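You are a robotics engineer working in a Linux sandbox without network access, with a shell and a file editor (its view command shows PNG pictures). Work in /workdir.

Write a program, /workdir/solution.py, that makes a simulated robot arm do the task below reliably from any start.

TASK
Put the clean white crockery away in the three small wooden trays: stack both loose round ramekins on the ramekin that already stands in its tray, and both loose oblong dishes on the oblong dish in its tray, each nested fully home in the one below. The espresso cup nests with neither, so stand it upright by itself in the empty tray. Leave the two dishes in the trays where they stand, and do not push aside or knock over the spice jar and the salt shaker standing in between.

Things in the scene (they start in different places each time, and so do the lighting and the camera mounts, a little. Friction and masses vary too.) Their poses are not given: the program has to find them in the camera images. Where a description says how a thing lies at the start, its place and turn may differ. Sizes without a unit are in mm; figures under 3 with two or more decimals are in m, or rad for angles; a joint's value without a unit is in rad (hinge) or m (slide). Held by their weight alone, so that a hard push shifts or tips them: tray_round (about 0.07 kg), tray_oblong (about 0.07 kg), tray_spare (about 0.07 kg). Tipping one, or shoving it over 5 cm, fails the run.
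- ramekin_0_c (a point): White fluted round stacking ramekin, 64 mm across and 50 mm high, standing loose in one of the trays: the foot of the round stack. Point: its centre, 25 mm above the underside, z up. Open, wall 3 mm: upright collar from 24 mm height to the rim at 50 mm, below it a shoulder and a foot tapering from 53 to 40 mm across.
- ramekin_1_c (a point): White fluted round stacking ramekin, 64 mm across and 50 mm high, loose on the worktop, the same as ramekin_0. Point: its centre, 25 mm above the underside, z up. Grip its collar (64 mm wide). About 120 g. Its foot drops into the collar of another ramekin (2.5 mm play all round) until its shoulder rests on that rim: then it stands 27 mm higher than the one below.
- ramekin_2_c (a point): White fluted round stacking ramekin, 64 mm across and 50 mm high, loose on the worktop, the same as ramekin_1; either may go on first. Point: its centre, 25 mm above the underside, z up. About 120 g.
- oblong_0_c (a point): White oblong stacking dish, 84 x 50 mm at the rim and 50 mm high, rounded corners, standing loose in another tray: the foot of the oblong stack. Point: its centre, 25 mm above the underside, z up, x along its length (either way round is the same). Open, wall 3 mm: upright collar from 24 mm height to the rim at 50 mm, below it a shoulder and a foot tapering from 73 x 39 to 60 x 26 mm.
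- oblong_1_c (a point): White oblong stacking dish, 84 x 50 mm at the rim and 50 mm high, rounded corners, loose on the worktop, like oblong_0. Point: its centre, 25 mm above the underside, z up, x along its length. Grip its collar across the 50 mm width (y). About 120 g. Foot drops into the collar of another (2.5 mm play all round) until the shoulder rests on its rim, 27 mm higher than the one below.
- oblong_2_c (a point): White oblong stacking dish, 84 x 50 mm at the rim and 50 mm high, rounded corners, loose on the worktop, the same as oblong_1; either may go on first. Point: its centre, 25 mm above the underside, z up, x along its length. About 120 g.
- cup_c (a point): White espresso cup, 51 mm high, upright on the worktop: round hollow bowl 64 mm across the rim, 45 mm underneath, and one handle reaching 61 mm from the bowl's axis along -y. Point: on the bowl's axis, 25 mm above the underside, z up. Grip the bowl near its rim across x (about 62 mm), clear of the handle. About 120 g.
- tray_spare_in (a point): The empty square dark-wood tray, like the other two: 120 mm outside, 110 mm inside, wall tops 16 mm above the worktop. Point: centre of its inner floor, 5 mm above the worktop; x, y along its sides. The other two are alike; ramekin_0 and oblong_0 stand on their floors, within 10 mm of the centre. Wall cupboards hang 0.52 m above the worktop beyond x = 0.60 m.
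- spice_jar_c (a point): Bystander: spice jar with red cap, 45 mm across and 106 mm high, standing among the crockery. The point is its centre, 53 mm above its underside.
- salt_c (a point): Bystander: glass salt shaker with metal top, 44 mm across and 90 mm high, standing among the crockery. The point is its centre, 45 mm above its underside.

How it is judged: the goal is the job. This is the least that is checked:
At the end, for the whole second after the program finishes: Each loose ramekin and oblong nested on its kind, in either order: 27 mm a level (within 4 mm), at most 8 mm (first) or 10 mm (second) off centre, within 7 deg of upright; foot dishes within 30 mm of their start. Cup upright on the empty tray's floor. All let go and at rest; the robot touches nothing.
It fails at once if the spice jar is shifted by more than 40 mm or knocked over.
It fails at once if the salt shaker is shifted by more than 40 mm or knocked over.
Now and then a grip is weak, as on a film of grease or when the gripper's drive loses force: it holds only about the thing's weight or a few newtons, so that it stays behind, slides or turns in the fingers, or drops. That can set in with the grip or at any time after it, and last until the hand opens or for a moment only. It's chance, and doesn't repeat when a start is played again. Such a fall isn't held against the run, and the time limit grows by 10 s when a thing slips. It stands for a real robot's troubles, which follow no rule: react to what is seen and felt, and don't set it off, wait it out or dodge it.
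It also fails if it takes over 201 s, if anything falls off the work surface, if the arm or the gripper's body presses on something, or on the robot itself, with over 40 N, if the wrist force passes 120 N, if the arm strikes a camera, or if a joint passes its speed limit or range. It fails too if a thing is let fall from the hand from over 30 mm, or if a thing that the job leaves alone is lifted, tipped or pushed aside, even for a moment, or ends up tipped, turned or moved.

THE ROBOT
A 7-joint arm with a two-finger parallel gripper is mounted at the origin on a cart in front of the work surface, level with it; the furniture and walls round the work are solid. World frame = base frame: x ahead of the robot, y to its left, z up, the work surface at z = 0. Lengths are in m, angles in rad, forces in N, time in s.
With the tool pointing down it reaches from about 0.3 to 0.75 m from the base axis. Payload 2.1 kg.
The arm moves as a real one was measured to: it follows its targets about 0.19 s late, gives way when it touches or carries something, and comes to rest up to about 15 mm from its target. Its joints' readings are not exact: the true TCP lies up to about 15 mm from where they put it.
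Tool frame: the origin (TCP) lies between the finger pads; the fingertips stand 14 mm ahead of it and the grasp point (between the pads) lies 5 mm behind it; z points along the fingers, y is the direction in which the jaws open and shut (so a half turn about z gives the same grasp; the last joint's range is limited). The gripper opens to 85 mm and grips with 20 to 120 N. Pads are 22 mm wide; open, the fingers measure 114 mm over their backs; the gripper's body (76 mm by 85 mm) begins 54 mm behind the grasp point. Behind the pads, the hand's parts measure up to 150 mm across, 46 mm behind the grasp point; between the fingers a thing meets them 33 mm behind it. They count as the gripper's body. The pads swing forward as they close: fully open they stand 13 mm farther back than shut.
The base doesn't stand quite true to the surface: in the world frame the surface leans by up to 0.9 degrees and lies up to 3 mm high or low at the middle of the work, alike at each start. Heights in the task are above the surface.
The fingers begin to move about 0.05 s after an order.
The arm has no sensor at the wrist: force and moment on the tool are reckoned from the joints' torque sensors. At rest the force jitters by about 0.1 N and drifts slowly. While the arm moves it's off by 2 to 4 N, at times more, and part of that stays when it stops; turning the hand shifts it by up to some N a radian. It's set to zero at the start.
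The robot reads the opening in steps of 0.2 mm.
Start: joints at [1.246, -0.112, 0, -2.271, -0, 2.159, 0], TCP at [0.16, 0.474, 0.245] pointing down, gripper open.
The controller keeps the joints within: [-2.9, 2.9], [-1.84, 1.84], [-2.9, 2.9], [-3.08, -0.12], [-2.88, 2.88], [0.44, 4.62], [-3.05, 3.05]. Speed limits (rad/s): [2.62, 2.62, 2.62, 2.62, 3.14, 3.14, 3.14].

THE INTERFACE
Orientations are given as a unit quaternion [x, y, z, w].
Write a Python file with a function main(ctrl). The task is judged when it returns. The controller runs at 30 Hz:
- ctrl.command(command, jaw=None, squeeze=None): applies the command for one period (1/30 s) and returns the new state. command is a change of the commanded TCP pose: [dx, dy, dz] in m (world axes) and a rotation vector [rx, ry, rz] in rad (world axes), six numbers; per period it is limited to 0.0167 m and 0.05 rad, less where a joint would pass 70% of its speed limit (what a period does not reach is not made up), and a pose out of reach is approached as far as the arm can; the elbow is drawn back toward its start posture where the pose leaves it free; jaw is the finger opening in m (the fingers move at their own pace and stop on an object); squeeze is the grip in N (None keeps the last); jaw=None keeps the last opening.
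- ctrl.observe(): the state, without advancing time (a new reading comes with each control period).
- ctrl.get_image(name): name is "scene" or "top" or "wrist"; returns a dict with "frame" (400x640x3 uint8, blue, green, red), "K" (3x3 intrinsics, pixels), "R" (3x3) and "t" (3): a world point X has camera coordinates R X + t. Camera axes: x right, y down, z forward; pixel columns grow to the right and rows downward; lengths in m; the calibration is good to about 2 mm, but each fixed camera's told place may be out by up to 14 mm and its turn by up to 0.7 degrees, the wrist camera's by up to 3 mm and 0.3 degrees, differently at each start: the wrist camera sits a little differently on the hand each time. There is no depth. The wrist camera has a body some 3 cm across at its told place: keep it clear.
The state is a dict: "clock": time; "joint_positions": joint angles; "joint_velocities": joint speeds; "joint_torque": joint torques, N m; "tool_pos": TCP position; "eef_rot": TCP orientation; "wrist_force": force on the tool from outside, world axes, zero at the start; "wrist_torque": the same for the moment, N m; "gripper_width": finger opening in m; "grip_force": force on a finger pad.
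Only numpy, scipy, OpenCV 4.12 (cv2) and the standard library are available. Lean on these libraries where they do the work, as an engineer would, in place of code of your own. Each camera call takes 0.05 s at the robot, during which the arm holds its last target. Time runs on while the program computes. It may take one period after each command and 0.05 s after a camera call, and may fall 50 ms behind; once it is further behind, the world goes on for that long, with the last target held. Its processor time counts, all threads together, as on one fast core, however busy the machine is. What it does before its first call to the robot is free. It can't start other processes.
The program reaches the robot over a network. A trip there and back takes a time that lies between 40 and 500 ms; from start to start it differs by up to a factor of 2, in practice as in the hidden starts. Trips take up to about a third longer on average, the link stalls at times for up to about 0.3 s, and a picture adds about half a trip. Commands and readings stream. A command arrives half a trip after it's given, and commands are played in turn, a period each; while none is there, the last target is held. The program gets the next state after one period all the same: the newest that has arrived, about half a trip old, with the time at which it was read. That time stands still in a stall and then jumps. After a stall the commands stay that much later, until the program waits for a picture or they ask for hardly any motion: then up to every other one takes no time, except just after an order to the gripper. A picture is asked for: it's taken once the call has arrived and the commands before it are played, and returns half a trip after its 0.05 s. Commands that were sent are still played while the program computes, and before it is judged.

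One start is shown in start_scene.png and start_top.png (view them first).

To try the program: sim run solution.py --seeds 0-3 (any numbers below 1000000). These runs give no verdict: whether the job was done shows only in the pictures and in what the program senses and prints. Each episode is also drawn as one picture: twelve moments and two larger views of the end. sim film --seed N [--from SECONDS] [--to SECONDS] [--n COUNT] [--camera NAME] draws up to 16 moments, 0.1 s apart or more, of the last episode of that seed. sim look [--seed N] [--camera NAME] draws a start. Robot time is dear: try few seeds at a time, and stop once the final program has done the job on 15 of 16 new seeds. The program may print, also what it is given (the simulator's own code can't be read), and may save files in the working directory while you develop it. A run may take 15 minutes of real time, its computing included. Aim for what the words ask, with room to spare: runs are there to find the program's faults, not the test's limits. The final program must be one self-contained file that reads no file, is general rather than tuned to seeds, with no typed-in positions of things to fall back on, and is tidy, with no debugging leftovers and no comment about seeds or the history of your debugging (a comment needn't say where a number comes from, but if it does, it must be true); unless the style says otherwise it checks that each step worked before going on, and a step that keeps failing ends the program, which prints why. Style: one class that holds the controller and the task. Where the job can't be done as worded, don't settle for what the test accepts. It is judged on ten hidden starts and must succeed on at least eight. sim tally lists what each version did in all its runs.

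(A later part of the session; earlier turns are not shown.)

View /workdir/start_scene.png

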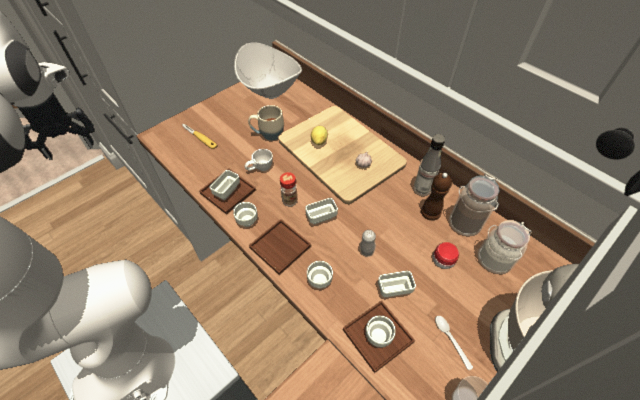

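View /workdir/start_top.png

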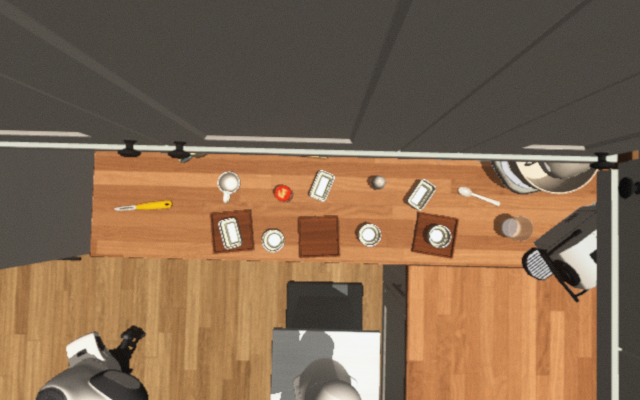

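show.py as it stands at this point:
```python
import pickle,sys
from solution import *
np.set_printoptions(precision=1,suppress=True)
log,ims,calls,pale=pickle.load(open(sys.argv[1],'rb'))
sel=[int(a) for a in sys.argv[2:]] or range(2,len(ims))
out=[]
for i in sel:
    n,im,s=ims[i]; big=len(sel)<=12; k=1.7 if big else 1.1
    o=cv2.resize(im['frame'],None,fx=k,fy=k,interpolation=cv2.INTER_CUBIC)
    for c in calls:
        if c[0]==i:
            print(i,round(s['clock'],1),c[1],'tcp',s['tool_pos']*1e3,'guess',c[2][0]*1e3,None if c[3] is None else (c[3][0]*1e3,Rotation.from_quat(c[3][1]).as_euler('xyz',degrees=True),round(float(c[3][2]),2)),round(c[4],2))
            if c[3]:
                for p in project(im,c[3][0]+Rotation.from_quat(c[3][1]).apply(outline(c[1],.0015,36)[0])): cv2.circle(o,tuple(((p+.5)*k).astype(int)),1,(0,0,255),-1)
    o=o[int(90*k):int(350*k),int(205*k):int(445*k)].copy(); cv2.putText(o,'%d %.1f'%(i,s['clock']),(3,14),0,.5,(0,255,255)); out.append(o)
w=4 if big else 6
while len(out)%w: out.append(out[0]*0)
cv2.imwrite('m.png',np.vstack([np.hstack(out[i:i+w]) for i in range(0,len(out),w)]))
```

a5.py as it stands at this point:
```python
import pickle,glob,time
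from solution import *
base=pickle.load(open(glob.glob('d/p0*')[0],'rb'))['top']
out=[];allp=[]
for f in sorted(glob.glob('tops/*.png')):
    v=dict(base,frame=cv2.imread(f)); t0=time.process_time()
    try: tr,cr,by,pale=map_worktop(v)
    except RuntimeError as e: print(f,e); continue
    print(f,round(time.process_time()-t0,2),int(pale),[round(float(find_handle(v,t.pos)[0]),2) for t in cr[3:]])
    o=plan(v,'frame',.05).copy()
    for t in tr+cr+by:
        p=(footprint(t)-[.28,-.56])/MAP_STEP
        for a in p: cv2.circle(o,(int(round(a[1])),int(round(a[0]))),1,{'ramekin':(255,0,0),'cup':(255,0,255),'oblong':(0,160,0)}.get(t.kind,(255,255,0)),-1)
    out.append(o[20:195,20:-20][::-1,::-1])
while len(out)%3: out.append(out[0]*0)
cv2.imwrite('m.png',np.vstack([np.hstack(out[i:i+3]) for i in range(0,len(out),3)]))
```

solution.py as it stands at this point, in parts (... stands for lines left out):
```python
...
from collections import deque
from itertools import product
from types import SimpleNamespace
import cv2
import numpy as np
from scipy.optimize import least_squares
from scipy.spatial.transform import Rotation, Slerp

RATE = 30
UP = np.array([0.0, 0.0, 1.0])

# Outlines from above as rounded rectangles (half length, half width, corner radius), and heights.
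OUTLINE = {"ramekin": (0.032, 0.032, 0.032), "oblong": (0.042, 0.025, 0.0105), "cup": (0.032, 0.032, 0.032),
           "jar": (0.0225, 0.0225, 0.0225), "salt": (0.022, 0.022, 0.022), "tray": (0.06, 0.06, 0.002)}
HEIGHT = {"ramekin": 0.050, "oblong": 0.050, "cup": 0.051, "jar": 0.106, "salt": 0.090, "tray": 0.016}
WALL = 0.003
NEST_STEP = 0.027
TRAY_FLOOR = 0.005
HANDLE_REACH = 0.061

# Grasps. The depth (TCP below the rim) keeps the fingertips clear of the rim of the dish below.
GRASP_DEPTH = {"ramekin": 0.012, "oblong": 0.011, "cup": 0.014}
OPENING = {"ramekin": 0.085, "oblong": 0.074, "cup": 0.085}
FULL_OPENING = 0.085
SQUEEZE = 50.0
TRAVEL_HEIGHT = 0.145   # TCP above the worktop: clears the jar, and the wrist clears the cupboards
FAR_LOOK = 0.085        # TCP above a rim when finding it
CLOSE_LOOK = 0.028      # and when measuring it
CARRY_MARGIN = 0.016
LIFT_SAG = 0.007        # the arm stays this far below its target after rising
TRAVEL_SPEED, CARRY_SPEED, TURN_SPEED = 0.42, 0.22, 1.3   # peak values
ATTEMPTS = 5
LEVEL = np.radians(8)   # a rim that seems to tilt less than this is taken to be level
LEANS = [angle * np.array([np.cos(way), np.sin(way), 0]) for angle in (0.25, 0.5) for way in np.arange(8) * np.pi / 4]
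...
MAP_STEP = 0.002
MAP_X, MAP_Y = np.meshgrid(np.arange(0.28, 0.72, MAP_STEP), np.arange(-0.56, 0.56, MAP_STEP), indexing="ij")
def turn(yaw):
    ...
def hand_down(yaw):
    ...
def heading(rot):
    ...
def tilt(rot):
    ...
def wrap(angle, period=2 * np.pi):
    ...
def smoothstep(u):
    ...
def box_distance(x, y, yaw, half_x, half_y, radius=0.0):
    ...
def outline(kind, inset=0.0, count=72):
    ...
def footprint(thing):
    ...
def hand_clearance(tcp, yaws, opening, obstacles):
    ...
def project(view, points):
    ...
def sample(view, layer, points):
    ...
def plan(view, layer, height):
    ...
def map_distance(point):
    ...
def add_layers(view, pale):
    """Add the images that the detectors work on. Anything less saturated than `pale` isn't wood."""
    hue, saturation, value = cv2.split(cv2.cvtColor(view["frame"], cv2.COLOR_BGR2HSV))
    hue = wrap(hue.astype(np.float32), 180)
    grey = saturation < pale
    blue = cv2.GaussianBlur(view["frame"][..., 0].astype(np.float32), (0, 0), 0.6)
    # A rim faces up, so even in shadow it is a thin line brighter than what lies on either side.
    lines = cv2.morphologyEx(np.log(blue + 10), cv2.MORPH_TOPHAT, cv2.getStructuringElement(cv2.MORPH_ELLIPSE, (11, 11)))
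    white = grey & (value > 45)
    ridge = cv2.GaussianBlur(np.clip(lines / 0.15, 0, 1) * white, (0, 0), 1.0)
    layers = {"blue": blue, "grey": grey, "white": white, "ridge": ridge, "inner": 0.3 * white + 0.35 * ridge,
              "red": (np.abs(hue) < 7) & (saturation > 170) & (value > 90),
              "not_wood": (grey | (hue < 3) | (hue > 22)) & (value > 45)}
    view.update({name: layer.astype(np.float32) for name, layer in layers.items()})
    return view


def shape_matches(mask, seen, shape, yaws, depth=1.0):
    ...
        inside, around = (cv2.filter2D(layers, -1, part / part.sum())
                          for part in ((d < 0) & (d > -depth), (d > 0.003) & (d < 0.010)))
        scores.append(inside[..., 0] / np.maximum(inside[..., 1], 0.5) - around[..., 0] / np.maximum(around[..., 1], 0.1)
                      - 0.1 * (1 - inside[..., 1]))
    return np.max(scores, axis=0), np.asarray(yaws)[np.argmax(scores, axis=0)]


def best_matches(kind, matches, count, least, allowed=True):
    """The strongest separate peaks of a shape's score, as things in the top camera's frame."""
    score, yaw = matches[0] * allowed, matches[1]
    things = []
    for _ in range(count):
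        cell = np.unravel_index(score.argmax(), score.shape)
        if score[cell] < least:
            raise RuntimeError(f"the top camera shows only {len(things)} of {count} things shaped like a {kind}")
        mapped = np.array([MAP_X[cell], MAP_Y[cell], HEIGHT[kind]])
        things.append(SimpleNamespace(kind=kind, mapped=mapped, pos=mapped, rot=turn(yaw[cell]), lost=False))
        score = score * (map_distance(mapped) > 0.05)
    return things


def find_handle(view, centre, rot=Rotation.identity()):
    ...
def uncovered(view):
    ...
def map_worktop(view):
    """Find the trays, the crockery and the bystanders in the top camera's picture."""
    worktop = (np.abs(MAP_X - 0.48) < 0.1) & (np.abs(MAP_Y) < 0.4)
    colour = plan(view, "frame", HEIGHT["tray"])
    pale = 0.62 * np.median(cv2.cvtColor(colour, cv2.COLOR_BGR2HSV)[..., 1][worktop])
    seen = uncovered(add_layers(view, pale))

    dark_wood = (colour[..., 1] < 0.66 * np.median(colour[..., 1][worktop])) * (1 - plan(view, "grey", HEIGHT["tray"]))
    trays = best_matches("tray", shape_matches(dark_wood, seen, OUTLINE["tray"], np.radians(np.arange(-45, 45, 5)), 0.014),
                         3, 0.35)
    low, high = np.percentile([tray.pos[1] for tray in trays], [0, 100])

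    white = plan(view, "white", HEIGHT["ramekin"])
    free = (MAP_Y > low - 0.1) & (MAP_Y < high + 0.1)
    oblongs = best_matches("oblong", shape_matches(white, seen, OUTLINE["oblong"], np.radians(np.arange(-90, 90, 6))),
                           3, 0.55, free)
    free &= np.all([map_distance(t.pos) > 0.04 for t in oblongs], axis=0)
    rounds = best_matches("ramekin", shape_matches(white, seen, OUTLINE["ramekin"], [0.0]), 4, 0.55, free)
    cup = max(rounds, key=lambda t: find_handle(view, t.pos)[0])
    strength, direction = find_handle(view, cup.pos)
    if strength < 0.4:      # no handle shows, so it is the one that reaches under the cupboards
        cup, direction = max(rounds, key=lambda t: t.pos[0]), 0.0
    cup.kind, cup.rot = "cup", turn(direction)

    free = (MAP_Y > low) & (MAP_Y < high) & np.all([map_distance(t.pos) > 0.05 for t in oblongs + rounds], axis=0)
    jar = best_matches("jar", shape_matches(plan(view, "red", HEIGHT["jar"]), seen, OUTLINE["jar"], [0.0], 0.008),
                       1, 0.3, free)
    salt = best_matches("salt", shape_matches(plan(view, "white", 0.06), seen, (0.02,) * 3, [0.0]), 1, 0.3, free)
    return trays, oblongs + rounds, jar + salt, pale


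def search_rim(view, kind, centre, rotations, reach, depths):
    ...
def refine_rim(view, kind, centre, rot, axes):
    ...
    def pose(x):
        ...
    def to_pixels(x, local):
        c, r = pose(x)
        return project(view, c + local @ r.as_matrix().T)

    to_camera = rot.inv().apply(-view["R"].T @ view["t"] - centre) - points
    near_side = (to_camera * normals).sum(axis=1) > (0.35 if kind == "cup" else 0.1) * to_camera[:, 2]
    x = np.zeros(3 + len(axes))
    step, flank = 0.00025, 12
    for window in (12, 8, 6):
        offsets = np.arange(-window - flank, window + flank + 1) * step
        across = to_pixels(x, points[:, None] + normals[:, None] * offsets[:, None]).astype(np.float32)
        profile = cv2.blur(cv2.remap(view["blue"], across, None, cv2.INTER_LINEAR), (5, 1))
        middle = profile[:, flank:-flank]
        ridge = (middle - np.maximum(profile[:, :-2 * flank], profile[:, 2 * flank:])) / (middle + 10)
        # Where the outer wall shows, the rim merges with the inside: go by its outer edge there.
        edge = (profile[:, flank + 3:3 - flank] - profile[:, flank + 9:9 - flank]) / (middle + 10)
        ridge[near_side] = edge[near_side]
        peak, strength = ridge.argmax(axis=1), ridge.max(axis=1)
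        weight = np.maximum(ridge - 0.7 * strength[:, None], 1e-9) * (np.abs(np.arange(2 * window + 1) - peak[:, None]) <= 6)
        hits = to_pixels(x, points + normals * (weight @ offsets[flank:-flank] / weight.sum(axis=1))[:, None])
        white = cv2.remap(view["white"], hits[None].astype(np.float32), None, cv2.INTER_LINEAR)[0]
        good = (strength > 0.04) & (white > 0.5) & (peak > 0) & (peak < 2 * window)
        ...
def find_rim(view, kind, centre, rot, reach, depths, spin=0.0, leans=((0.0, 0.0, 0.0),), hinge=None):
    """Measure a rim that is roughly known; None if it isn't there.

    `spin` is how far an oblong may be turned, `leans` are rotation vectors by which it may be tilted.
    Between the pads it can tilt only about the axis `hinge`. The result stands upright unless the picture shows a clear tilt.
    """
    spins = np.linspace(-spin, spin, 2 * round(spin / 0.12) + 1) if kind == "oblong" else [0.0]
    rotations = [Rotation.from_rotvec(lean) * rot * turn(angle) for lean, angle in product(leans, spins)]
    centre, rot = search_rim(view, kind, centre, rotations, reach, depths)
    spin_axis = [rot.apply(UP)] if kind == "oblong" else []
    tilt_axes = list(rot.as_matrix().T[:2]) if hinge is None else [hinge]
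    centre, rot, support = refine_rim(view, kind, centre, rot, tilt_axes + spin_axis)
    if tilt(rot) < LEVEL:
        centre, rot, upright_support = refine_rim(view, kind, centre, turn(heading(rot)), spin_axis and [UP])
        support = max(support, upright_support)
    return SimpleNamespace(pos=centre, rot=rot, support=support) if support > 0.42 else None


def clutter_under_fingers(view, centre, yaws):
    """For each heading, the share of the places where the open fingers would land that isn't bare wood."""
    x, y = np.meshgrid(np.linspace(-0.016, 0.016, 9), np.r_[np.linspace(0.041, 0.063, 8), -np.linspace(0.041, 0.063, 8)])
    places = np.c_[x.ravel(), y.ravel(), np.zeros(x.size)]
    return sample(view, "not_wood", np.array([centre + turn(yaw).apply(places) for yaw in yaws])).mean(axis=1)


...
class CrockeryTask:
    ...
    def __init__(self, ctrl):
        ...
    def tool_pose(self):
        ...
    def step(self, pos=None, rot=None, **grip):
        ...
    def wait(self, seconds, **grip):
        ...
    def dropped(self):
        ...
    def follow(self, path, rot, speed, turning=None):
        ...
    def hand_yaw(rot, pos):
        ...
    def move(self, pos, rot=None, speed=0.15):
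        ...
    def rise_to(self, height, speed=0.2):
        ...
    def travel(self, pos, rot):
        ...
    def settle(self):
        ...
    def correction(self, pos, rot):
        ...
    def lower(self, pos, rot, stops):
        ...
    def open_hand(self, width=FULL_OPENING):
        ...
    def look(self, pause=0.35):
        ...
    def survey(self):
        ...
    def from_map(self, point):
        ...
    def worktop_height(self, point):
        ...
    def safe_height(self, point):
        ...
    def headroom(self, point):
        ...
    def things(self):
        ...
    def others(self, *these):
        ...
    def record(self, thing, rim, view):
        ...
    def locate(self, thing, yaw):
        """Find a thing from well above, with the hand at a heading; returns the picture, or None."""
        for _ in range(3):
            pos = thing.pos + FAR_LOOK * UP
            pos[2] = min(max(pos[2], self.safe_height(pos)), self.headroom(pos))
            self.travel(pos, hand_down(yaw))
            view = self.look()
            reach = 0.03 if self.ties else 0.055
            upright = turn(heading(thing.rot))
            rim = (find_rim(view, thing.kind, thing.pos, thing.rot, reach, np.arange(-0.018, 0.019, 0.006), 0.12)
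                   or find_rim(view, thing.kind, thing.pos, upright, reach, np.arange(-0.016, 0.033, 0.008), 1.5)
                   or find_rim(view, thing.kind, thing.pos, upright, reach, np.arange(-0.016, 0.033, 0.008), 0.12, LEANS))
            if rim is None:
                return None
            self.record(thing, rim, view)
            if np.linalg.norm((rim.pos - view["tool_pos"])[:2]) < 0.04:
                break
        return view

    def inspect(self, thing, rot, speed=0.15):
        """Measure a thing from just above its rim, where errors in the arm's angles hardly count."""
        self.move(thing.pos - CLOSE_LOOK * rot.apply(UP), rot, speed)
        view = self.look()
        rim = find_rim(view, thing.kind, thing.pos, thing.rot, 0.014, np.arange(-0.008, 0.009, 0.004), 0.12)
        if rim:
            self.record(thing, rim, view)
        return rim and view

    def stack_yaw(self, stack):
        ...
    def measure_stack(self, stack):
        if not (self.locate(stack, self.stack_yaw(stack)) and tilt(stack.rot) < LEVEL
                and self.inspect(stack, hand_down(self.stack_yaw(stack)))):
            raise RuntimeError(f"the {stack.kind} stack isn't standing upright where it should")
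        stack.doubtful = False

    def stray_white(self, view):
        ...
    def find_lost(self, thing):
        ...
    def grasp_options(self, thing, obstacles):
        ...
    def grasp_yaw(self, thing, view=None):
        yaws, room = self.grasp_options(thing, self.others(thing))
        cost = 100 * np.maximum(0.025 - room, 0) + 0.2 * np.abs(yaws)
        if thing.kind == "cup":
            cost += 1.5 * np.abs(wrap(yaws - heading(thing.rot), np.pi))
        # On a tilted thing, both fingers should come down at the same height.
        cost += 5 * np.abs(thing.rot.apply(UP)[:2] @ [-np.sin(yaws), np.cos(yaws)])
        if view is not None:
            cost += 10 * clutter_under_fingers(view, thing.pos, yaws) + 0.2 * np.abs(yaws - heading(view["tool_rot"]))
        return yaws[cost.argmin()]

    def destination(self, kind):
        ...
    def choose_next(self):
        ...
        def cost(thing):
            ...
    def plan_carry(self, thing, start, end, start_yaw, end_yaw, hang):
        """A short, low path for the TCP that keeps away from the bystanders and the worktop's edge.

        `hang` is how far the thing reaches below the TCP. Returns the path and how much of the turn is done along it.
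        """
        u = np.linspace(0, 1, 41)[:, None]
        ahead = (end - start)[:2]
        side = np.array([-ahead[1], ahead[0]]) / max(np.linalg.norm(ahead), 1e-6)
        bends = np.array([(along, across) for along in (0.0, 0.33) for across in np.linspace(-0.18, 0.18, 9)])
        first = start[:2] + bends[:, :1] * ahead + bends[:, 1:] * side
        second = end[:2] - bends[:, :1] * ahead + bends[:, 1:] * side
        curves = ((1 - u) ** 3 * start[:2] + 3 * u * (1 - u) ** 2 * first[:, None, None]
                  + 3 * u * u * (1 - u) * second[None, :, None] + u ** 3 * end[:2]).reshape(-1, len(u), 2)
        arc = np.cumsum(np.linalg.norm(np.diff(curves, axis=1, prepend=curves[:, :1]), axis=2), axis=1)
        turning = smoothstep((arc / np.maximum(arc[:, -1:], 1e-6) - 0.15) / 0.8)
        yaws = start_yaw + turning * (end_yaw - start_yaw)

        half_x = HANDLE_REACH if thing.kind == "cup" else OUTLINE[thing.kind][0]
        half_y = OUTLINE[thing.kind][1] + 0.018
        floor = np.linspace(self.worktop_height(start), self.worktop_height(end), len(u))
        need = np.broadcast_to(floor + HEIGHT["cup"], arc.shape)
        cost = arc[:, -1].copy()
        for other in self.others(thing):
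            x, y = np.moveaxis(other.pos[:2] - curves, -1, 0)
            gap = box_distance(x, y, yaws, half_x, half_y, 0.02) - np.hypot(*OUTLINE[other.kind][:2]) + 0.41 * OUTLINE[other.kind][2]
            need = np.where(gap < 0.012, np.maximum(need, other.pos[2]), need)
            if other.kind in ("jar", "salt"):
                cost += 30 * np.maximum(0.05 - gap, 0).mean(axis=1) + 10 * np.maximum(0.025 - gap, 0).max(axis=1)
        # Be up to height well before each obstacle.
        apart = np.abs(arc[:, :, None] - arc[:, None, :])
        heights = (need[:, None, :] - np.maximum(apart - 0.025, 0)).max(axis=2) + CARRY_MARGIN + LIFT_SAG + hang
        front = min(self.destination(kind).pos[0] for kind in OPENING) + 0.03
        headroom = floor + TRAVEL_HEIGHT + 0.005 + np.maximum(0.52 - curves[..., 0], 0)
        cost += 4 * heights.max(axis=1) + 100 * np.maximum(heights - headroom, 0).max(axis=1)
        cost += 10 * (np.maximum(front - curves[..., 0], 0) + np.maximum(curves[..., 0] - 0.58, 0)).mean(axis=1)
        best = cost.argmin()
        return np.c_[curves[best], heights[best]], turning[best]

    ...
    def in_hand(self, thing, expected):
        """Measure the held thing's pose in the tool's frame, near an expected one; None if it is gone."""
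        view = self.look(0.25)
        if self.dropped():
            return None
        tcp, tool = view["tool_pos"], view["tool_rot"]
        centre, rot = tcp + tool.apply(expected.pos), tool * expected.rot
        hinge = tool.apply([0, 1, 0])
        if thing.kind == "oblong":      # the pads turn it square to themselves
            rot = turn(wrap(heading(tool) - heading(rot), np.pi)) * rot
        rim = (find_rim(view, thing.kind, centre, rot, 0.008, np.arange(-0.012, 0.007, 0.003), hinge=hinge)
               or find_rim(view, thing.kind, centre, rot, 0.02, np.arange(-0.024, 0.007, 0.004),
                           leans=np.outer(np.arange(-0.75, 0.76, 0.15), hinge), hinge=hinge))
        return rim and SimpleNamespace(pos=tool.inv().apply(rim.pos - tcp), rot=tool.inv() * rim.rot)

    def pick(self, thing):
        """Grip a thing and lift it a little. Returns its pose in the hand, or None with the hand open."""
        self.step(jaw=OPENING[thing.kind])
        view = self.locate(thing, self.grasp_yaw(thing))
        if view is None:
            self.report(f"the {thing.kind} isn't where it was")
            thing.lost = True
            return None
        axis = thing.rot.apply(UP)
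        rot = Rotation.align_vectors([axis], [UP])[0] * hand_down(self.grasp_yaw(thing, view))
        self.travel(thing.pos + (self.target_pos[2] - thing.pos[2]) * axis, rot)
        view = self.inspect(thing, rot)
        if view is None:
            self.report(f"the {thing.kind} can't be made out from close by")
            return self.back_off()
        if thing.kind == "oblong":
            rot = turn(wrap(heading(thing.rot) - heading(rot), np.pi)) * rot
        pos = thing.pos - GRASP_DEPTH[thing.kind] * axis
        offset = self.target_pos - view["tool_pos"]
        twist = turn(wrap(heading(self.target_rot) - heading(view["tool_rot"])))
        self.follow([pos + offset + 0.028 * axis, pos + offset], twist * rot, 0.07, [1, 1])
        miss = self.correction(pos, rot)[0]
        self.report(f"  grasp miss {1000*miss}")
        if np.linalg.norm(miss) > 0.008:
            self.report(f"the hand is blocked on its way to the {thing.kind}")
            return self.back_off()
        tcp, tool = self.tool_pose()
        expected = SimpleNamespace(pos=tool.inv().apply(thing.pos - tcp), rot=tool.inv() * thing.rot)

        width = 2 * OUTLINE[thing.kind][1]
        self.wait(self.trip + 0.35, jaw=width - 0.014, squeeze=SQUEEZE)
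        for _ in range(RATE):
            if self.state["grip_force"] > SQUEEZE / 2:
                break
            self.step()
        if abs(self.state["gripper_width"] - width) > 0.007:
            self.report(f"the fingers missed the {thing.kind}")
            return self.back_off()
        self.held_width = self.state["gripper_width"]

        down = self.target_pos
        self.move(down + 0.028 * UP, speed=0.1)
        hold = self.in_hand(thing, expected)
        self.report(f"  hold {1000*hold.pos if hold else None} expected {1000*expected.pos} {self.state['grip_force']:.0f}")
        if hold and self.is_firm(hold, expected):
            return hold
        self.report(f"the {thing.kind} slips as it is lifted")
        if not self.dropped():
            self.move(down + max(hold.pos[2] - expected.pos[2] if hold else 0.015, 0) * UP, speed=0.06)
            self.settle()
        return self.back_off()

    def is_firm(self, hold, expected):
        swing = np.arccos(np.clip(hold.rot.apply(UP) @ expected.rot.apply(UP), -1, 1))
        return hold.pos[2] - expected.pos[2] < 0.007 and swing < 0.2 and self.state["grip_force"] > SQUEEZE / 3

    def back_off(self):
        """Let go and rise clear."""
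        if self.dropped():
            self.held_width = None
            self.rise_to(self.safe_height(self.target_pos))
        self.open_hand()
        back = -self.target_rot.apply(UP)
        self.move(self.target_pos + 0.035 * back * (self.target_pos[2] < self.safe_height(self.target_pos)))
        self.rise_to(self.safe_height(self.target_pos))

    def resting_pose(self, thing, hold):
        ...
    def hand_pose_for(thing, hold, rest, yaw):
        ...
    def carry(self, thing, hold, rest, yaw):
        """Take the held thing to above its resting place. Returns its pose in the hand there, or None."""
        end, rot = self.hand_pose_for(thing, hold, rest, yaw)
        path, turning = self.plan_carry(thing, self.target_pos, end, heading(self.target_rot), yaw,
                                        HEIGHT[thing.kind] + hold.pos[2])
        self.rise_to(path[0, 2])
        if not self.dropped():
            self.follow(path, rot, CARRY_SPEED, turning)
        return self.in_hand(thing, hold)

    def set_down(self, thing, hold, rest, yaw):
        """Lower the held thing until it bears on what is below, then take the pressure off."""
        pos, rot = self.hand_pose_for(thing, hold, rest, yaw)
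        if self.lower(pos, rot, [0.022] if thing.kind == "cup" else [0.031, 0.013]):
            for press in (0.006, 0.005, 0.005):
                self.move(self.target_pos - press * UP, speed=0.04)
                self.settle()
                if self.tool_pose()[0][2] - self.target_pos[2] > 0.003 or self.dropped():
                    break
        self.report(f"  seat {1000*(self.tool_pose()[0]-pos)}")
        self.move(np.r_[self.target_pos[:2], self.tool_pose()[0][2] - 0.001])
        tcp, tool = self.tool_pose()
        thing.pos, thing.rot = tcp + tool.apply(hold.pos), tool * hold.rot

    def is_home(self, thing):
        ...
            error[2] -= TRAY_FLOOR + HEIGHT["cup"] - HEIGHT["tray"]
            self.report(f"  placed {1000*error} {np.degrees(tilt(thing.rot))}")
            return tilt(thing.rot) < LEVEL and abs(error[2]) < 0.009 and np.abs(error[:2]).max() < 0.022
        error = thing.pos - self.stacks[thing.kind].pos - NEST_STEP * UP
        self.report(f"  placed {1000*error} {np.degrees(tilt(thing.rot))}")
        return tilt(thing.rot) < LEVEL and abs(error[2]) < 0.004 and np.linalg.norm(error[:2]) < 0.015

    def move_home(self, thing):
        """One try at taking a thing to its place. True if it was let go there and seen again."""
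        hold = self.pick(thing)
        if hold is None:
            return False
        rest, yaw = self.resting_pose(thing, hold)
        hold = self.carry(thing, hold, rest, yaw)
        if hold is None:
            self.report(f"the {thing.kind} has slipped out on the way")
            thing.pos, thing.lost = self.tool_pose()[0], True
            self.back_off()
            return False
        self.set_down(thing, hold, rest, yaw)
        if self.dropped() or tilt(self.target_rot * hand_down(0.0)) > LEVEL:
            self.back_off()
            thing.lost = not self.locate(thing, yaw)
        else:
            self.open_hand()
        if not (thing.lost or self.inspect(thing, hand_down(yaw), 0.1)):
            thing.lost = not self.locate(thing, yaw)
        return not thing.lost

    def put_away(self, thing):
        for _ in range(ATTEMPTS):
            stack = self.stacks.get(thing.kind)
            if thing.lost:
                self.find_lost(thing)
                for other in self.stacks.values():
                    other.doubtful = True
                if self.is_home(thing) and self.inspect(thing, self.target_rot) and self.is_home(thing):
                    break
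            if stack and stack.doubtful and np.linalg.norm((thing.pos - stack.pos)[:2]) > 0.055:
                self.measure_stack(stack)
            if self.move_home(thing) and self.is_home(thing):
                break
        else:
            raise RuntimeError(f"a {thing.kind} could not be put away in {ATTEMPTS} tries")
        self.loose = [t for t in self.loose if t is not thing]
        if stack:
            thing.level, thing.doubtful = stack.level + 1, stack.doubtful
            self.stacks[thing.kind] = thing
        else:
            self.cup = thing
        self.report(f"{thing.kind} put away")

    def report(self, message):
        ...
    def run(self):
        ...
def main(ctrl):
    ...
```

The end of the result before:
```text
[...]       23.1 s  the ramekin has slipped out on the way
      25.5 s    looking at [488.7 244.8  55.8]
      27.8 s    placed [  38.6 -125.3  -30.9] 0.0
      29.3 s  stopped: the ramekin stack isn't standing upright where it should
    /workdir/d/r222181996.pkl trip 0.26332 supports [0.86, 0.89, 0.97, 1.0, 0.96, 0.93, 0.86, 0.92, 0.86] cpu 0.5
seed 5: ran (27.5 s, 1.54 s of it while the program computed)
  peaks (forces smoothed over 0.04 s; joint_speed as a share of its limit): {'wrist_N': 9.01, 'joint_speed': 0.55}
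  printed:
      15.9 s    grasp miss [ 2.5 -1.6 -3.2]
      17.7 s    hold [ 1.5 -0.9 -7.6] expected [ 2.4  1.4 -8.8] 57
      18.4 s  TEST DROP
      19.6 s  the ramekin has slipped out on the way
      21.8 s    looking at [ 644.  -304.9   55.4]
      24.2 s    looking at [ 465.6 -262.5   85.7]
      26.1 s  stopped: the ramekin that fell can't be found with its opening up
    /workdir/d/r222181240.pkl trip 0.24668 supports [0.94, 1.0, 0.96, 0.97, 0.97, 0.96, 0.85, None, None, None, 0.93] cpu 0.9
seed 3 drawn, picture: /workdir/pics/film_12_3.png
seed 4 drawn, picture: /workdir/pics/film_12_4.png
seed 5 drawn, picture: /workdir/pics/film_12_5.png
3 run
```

```bash
cd /workdir; python3 show.py d/r222131132.pkl 2; cp m.png a.png;  python3 show.py d/r222181996.pkl 11 12; cp m.png b.png; python3 show.py d/r222181240.pkl 11 12; python3 - <<'E'
import pickle,cv2,numpy as np
a=[pickle.load(open(f'd/r{n}.pkl','rb'))[1] for n in (222181996,222181240)]
print([[n for n,_,_ in i] for i in a])
t=[[im for n,im,s in i if n=='top'][1]['frame'] for i in a]
r1=np.hstack([cv2.imread('a.png')[:,:408],cv2.imread('b.png')[:,:816]]); r1=cv2.resize(r1,(1280,462))
cv2.imwrite('m.png',np.vstack([r1,np.hstack(t),np.hstack([a[1][-2][1]['frame'],a[1][-1][1]['frame']])]))
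E
```

View /workdir/m.png

```text
2 4.8 ramekin tcp [436.  -34.5 169.3] guess [442. -34.  55.] (array([451.3, -29.9,  64.3]), array([ 14.3, -13.5,  -1.7]), 0.68) 0.04
11 27.8 ramekin tcp [487.1 241.6 146.7] guess [488.7 244.8  55.8] (array([488.2, 242.9,  56.5]), array([ 0.,  0., -0.]), 0.92) 0.05
12 29.3 ramekin tcp [446.2 367.  149.4] guess [449.6 368.2  60.5] (array([448. , 367.2,  62.2]), array([ 12.3, -16.8,  -1.8]), 0.86) 0.02
11 24.2 ramekin tcp [ 642.6 -301.4  148.1] guess [ 644.  -304.9   55.4] None 0.05
11 24.2 ramekin tcp [ 642.6 -301.4  148.1] guess [ 644.  -304.9   55.4] None 0.04
11 24.2 ramekin tcp [ 642.6 -301.4  148.1] guess [ 644.  -304.9   55.4] None 0.42
12 26.0 ramekin tcp [ 468.4 -263.4  167.8] guess [ 465.6 -262.5   85.7] (array([ 466.3, -264.7,   58.4]), array([0., 0., 0.]), 0.93) 0.05
[['wrist', 'top', 'wrist', 'wrist', 'wrist', 'wrist', 'wrist', 'wrist', 'wrist', 'wrist', 'top', 'wrist', 'wrist'], ['wrist', 'top', 'wrist', 'wrist', 'wrist', 'wrist', 'wrist', 'wrist', 'wrist', 'wrist', 'top', 'wrist', 'wrist']]
```

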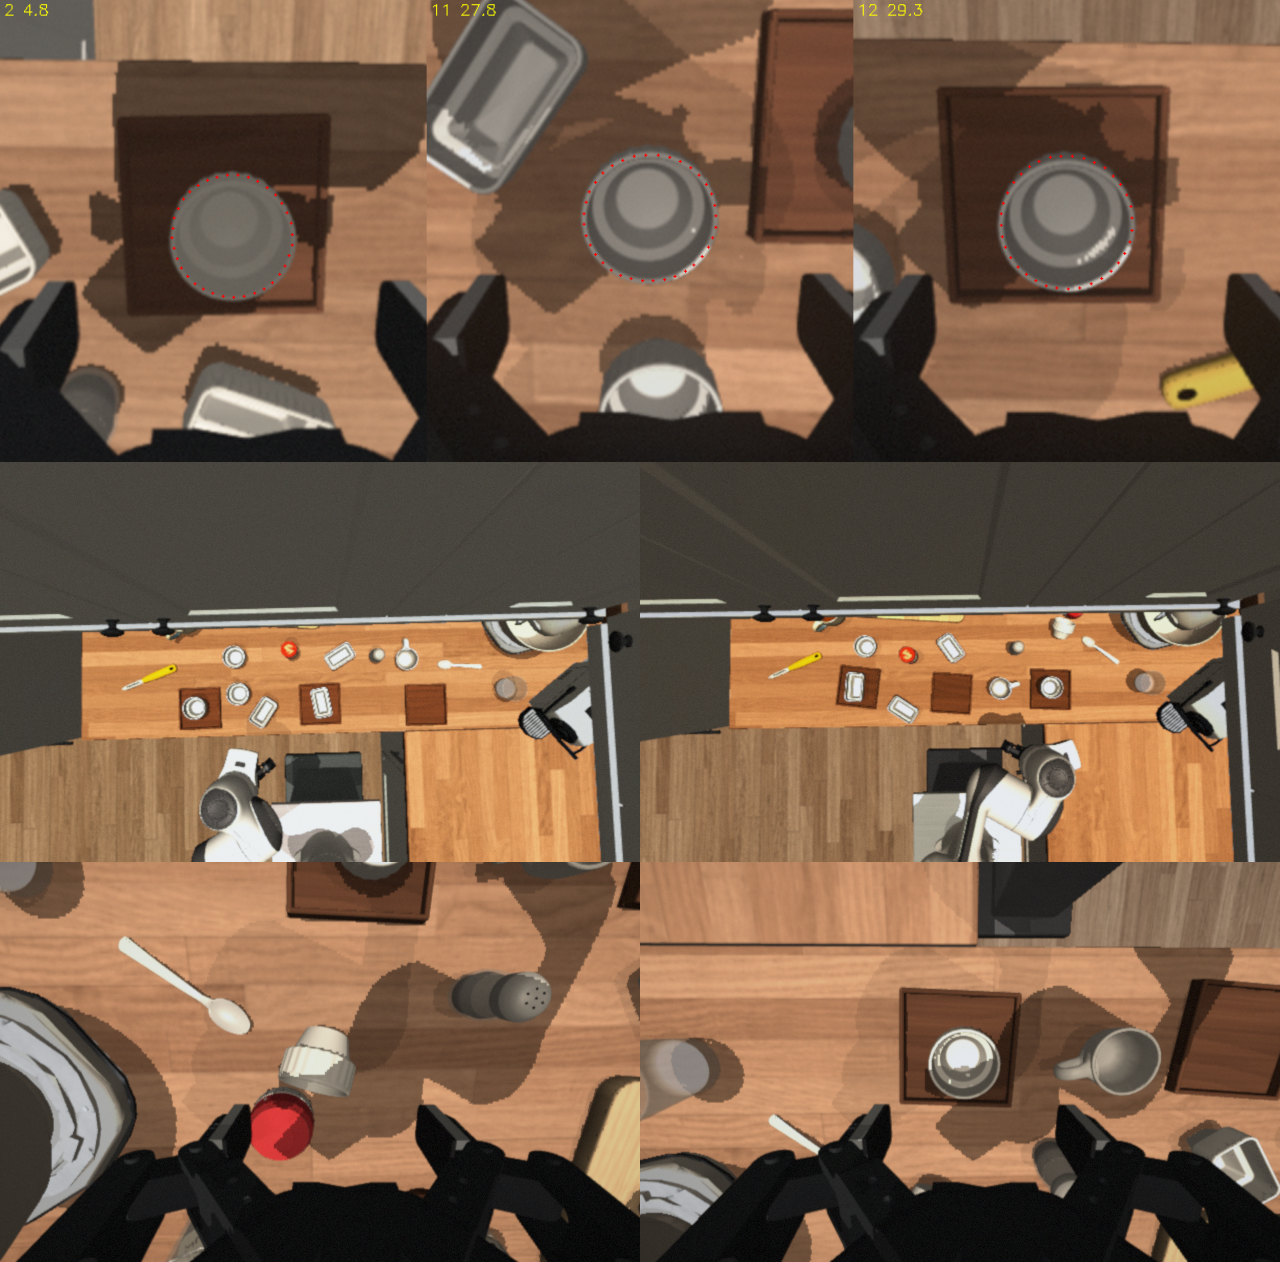

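```bash
cd /workdir; cat > ed.py <<'E'
s=open('solution.py').read()
def rep(a,b):
    global s
    assert s.count(a)>=1,a
    s=s.replace(a,b)
def between(a,b,new):
    global s
    i=s.index(a); j=s.index(b,i); s=s[:i]+new+s[j:]
def save(): open('solution.py','w').write(s)
E
python3 - <<'E'
from ed import *
rep('lines / 0.15','lines / 0.1'); rep('strength > 0.04','strength > 0.02')
between('''    centre, rot, support = refine_rim(view, kind, centre, rot, tilt_axes''','def clutter_under','''    leaning = refine_rim(view, kind, centre, rot, tilt_axes + spin_axis)
    level = refine_rim(view, kind, leaning[0] if tilt(leaning[1]) < LEVEL else centre, turn(heading(rot)), spin_axis and [UP])
    centre, rot, support = leaning if tilt(leaning[1]) > LEVEL and leaning[2] > level[2] + 0.12 else level
    return SimpleNamespace(pos=centre, rot=rot, support=support) if support > 0.45 else None


def best_rim(view, kind, centre, searches, enough, hinge=None):
    """Try ever wider searches (further arguments of find_rim) until one fits well; the best fit, or None."""
    best = None
    for search in searches:
        rim = find_rim(view, kind, centre, *search, hinge=hinge)
        if rim and (best is None or rim.support > best.support + 0.05):
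            best = rim
        if best and best.support > enough:
            break
    return best


''')
between('''            upright = turn(heading(thing.rot))
            rim = (''','''            if rim is None:''','''            upright, depths = turn(heading(thing.rot)), np.arange(-0.016, 0.033, 0.008)
            rim = best_rim(view, thing.kind, thing.pos,
                           [(thing.rot, reach, np.arange(-0.018, 0.019, 0.006), 0.12),
                            (upright, reach, depths, 1.5),
                            (upright, reach, depths, 0.12, LEANS)], 0.7)
''')
rep('''    def inspect(self, thing, rot, speed=0.15):''','''    def inspect(self, thing, yaw, speed=0.15):''')
between('''        self.move(thing.pos - CLOSE_LOOK''','''        if rim:
''','''        raised = OUTLINE[thing.kind][0] * np.sin(tilt(thing.rot))
        self.move(thing.pos + (CLOSE_LOOK + raised) * UP, hand_down(yaw), speed)
        view = self.look()
        depths = np.arange(-0.008, 0.009, 0.004)
        rim = best_rim(view, thing.kind, thing.pos, [(thing.rot, 0.014, depths, 0.12),
                                                     (turn(heading(thing.rot)), 0.014, depths, 0.0, LEANS)], 0.6)
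''')
rep('''        if not (self.locate(stack, self.stack_yaw(stack)) and tilt(stack.rot) < LEVEL
                and self.inspect(stack, hand_down(self.stack_yaw(stack)))):
            raise RuntimeError(f"the {stack.kind} stack isn't standing upright where it should")
        stack.doubtful = False
''','''        for _ in range(3):
            if self.locate(stack, self.stack_yaw(stack)) and self.inspect(stack, self.stack_yaw(stack)) and tilt(stack.rot) < LEVEL:
                stack.doubtful = False
                return
        raise RuntimeError(f"the {stack.kind} stack isn't standing upright where it should")
''')
between('''        hinge = tool.apply([0, 1, 0])''','''        return rim and SimpleNamespace(pos=tool''','''        # The pads square it to themselves, so it can only swing about the line between them.
        hinge = tool.apply([0, 1, 0])
        axis = rot.apply(UP) - (rot.apply(UP) @ hinge) * hinge
        spin = wrap(heading(tool) - heading(rot), np.pi) if thing.kind == "oblong" else 0.0
        level = turn(heading(rot) + spin)
        rim = best_rim(view, thing.kind, centre,
                       [(Rotation.align_vectors([axis], [UP])[0] * level, 0.008, np.arange(-0.012, 0.007, 0.003)),
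                        (level, 0.02, np.arange(-0.024, 0.009, 0.004), 0.0, np.outer(np.arange(-0.75, 0.76, 0.15), hinge))],
                       0.58, hinge)
''')
between('''        axis = thing.rot.apply(UP)
        rot = Rotation.align''','''        miss = self''','''        yaw = self.grasp_yaw(thing, view)
        self.travel(np.r_[thing.pos[:2], self.target_pos[2]], hand_down(yaw))
        view = self.inspect(thing, yaw)
        if view is None:
            self.report(f"the {thing.kind} can't be made out from close by")
            return self.back_off()
        if thing.kind == "oblong":
            yaw += wrap(heading(thing.rot) - yaw, np.pi)
        pos, rot = thing.pos - GRASP_DEPTH[thing.kind] * UP, hand_down(yaw)
        aim = pos + self.target_pos - view["tool_pos"]
        twist = turn(wrap(heading(self.target_rot) - heading(view["tool_rot"])))
        self.follow([aim + 0.028 * UP, aim], twist * rot, 0.07, [1, 1])
''')
rep('''        if hold and self.is_firm(hold, expected):''','''        if hold and self.is_firm(hold, expected, tilt(thing.rot) < LEVEL):''')
between('    def is_firm(','    def back_off','''    def is_firm(self, hold, expected, was_level):
        """Whether the grip has its force and the thing has neither slid nor swung since it was gripped."""
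        swing = np.arccos(np.clip(hold.rot.apply(UP) @ expected.rot.apply(UP), -1, 1))
        slide = hold.pos[2] - expected.pos[2]
        return self.state["grip_force"] > SQUEEZE / 2 and (slide < 0.007 and swing < 0.2 if was_level else slide < 0.012)

''')
rep('''        path, turning = self.plan_carry(thing, self.target_pos, end, heading(self.target_rot), yaw,
                                        HEIGHT[thing.kind] + hold.pos[2])''','''        hang = HEIGHT[thing.kind] + hold.pos[2] + 0.5 * OUTLINE[thing.kind][0] * np.sin(tilt(hand_down(0.0) * hold.rot))
        path, turning = self.plan_carry(thing, self.target_pos, end, heading(self.target_rot), yaw, hang)''')
rep('''        return self.in_hand(thing, hold)
''','''        hold = self.in_hand(thing, hold) or hold
        return None if self.dropped() else hold
''')
rep('''"""Lower the held thing until it bears on what is below, then take the pressure off."""''','''"""Lower the held thing until it bears on something, then take the pressure off. True if it is fully down."""''')
rep('''        thing.pos, thing.rot = tcp + tool.apply(hold.pos), tool * hold.rot
''','''        thing.pos, thing.rot = tcp + tool.apply(hold.pos), tool * hold.rot
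        return tcp[2] - pos[2] < 0.008
''')
between('    def move_home(self','    def put_away','''    def move_home(self, thing):
        """One try at taking a thing to its place. True if it was let go and seen again."""
        hold = self.pick(thing)
        if hold is None:
            return False
        places = [self.resting_pose(thing, hold)]
        if tilt(thing.rot) < LEVEL:     # if it won't go home, it is put back where it stood
            places.append((thing.pos, heading(self.target_rot)))
        for rest, yaw in places:
            hold = self.carry(thing, hold, rest, yaw)
            if hold is None:
                self.report(f"the {thing.kind} has slipped out on the way")
                thing.pos, thing.lost = self.tool_pose()[0], True
                self.back_off()
                return False
            if self.set_down(thing, hold, rest, yaw) or self.dropped():
                break
            self.report(f"the {thing.kind} won't go fully down")
            self.destination(thing.kind).doubtful = True
        if self.dropped() or tilt(self.target_rot * hand_down(0.0)) > LEVEL:
            self.back_off()
        else:
            self.open_hand()
            if self.inspect(thing, yaw, 0.1):
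                return True
        thing.lost = not (self.locate(thing, yaw) and self.inspect(thing, yaw))
        return not thing.lost

''')
rep('self.inspect(thing, self.target_rot)','self.inspect(thing, heading(self.target_rot))')
rep('''            need = np.where(gap < 0.012, np.maximum''','''            need = np.where(gap < min(0.012, gap[0, 0] - 0.002 if other.kind in BYSTANDERS else 1.0), np.maximum''')
rep('''if other.kind in ("jar", "salt"):''','''if other.kind in BYSTANDERS:''')
rep('np.c_[curves[best], heights[best]]','np.c_[curves[best], np.minimum(heights, headroom + LIFT_SAG)[best]]')
rep('WALL = 0.003\n','BYSTANDERS = ("jar", "salt", "clutter")\nWALL = 0.003\n')
rep('"tray": (0.06, 0.06, 0.002)}','"tray": (0.06, 0.06, 0.002),\n           "clutter": (0.028, 0.028, 0.028)}')
rep('"tray": 0.016}','"tray": 0.016, "clutter": 0.1}')
rep('''    return trays, oblongs + rounds, jar + salt, pale''','''
    # Whatever else is bulky and isn't wood is given a wide berth too.
    free = seen & (MAP_X > min(tray.pos[0] for tray in trays) - 0.03)
    free &= np.all([map_distance(t.pos) > 0.047 for t in oblongs + rounds + jar + salt], axis=0)
    bulk = cv2.blur(plan(view, "not_wood", 0.06) * free, (19, 19))
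    clutter = best_matches("clutter", (bulk, np.zeros_like(bulk)), 8, 0.8, required=False)
    return trays, oblongs + rounds, jar + salt + clutter, pale''')
rep('least, allowed=True):','least, allowed=True, required=True):')
rep('''        if score[cell] < least:
            raise''','''        if score[cell] < least and not required:
            break
        if score[cell] < least:
            raise''')
rep('''        # On a tilted thing''','''        # On a tilted thing''')
save()
E
python3 a5.py >/dev/null; python3 -c "
import cv2; cv2.imwrite('m.png',cv2.imread('m.png')[875:1575])"
cat > a7.py <<'E'
import pickle,glob,sys
from solution import *
np.set_printoptions(precision=1,suppress=True)
S=[]
for f in sorted(glob.glob('d/r*.pkl')):
    log,ims,calls,pale=pickle.load(open(f,'rb'))
    for c in calls:
        if not c[3]: continue
        n,im,s=ims[c[0]]; v=add_layers(dict(im),pale); held=s['gripper_width']<.07
        R=Rotation.from_quat(s['eef_rot']); a=list(c[2]); a[1]=turn(heading(a[1]))
        r=find_rim(v,c[1],*a,hinge=R.apply([0,1,0]) if held else None)
        S.append(r.support if r else 0)
        if r is None or r.support<.7 or tilt(r.rot)>0.01 or np.linalg.norm(r.pos-c[3][0])>.002: print(f[-8:],c[0],c[1],held,r and ((r.pos-c[3][0])*1e3,round(np.degrees(tilt(r.rot))),round(r.support,2)),round(c[3][2],2))
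print(len(S),np.mean(S))
E
python3 a7.py
```

View /workdir/m.png

```text
0983.pkl 2 ramekin False (array([-1.1, -0.4,  2.2]), 0, np.float64(0.92)) 0.85
0983.pkl 13 cup True (array([-0., -0.,  0.]), 0, np.float64(0.5)) 0.61
0983.pkl 14 cup True (array([-0., -0.,  0.]), 0, np.float64(0.61)) 0.86
0983.pkl 20 oblong False (array([-0.9, -1.8, -2. ]), 0, np.float64(0.92)) 0.92
2521.pkl 3 ramekin False (array([-1.3, -0.1,  2.4]), 0, np.float64(0.83)) 0.82
2521.pkl 5 oblong False (array([-0.1, -1.5,  2.2]), 0, np.float64(0.9)) 0.94
2521.pkl 7 oblong True (array([ 1.7,  0.4, -2.1]), 0, np.float64(0.71)) 0.92
2521.pkl 10 cup True (array([ 0., -0.,  0.]), 0, np.float64(0.56)) 0.85
2521.pkl 20 ramekin False (array([-1.2, -0.1,  2.1]), 0, np.float64(0.94)) 0.88
5762.pkl 5 cup True (array([-0.,  0., -0.]), 0, np.float64(0.58)) 0.76
5762.pkl 6 cup True (array([ 0.,  0., -0.]), 0, np.float64(0.62)) 0.76
5762.pkl 12 ramekin True (array([ 0.3, -0. , -0.3]), 0, np.float64(0.68)) 0.74
5762.pkl 15 ramekin True (array([ 0.4, -0.1, -0.3]), 0, np.float64(0.61)) 0.75
5762.pkl 16 ramekin True (array([ 0.7,  0.3, -0.9]), 0, np.float64(0.65)) 0.75
5762.pkl 18 oblong False (array([-0.1, -2.3,  3.5]), 0, np.float64(0.89)) 0.88
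5762.pkl 20 oblong True (array([ 0.4, -0.2,  0.2]), 0, np.float64(0.56)) 0.56
5762.pkl 23 oblong True (array([ 0. ,  2.8, -1.1]), 0, np.float64(0.6)) 0.9
6415.pkl 6 oblong True (array([ 0.2,  0.6, -0.3]), 0, np.float64(0.65)) 0.78
6415.pkl 7 oblong True (array([ 0.1,  0. , -0. ]), 0, np.float64(0.64)) 0.72
6415.pkl 10 cup True (array([-0. ,  0. ,  0.1]), 0, np.float64(0.46)) 0.79
6415.pkl 11 cup True (array([ 0., -0., -0.]), 0, np.float64(0.57)) 0.81
6415.pkl 14 ramekin True (array([-0.6,  0.1,  0.5]), 0, np.float64(0.69)) 0.85
6415.pkl 17 ramekin False (array([-1.8,  0.2,  3.4]), 0, np.float64(0.94)) 0.86
6415.pkl 20 ramekin False (array([-2.5, -0.1,  4.9]), 0, np.float64(0.9)) 0.88
9907.pkl 3 ramekin False (array([-1.5, -0.3,  2.9]), 0, np.float64(0.89)) 0.85
9907.pkl 8 oblong False (array([-3.7,  0.1,  0.7]), 0, np.float64(0.96)) 0.92
9907.pkl 9 ramekin False (array([-1.8, -0.1,  3.9]), 0, np.float64(0.9)) 0.81
9907.pkl 17 oblong False (array([-1.3, -0.6,  2.2]), 0, np.float64(0.96)) 0.89
9907.pkl 19 oblong True (array([ 0.1,  1.6, -5.6]), 0, np.float64(0.71)) 0.62
9907.pkl 23 oblong True (array([-0.1,  1.4, -4.6]), 0, np.float64(0.74)) 0.62
9907.pkl 26 oblong True (array([-0.5,  1.1, -3.8]), 0, np.float64(0.69)) 0.65
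9907.pkl 27 oblong False (array([-3.8,  0.1,  0.7]), 0, np.float64(0.89)) 0.79
9907.pkl 32 cup True (array([-0.,  0., -0.]), 0, np.float64(0.56)) 0.68
9907.pkl 33 cup True (array([ 0., -0., -0.]), 0, np.float64(0.58)) 0.61
8311.pkl 8 oblong True (array([-0.,  0.,  0.]), 0, np.float64(0.68)) 0.69
8311.pkl 9 oblong True (array([0., 0., 0.]), 0, np.float64(0.68)) 0.69
8311.pkl 23 oblong True (array([ 0.,  0., -0.]), 0, np.float64(0.68)) 0.69
8311.pkl 24 oblong True (array([ 0.,  0., -0.]), 0, np.float64(0.68)) 0.71
8311.pkl 28 cup True (array([ 0., -0., -0.]), 0, np.float64(0.53)) 0.62
8311.pkl 29 cup True (array([ 0.1, -0. , -0. ]), 0, np.float64(0.51)) 0.51
1132.pkl 2 ramekin False (array([ 0.1,  0. , -0.5]), 20, np.float64(0.86)) 0.68
1996.pkl 12 ramekin False (array([ 3.1,  1. , -1.3]), 0, np.float64(0.86)) 0.86
172 0.8461724806201552
```

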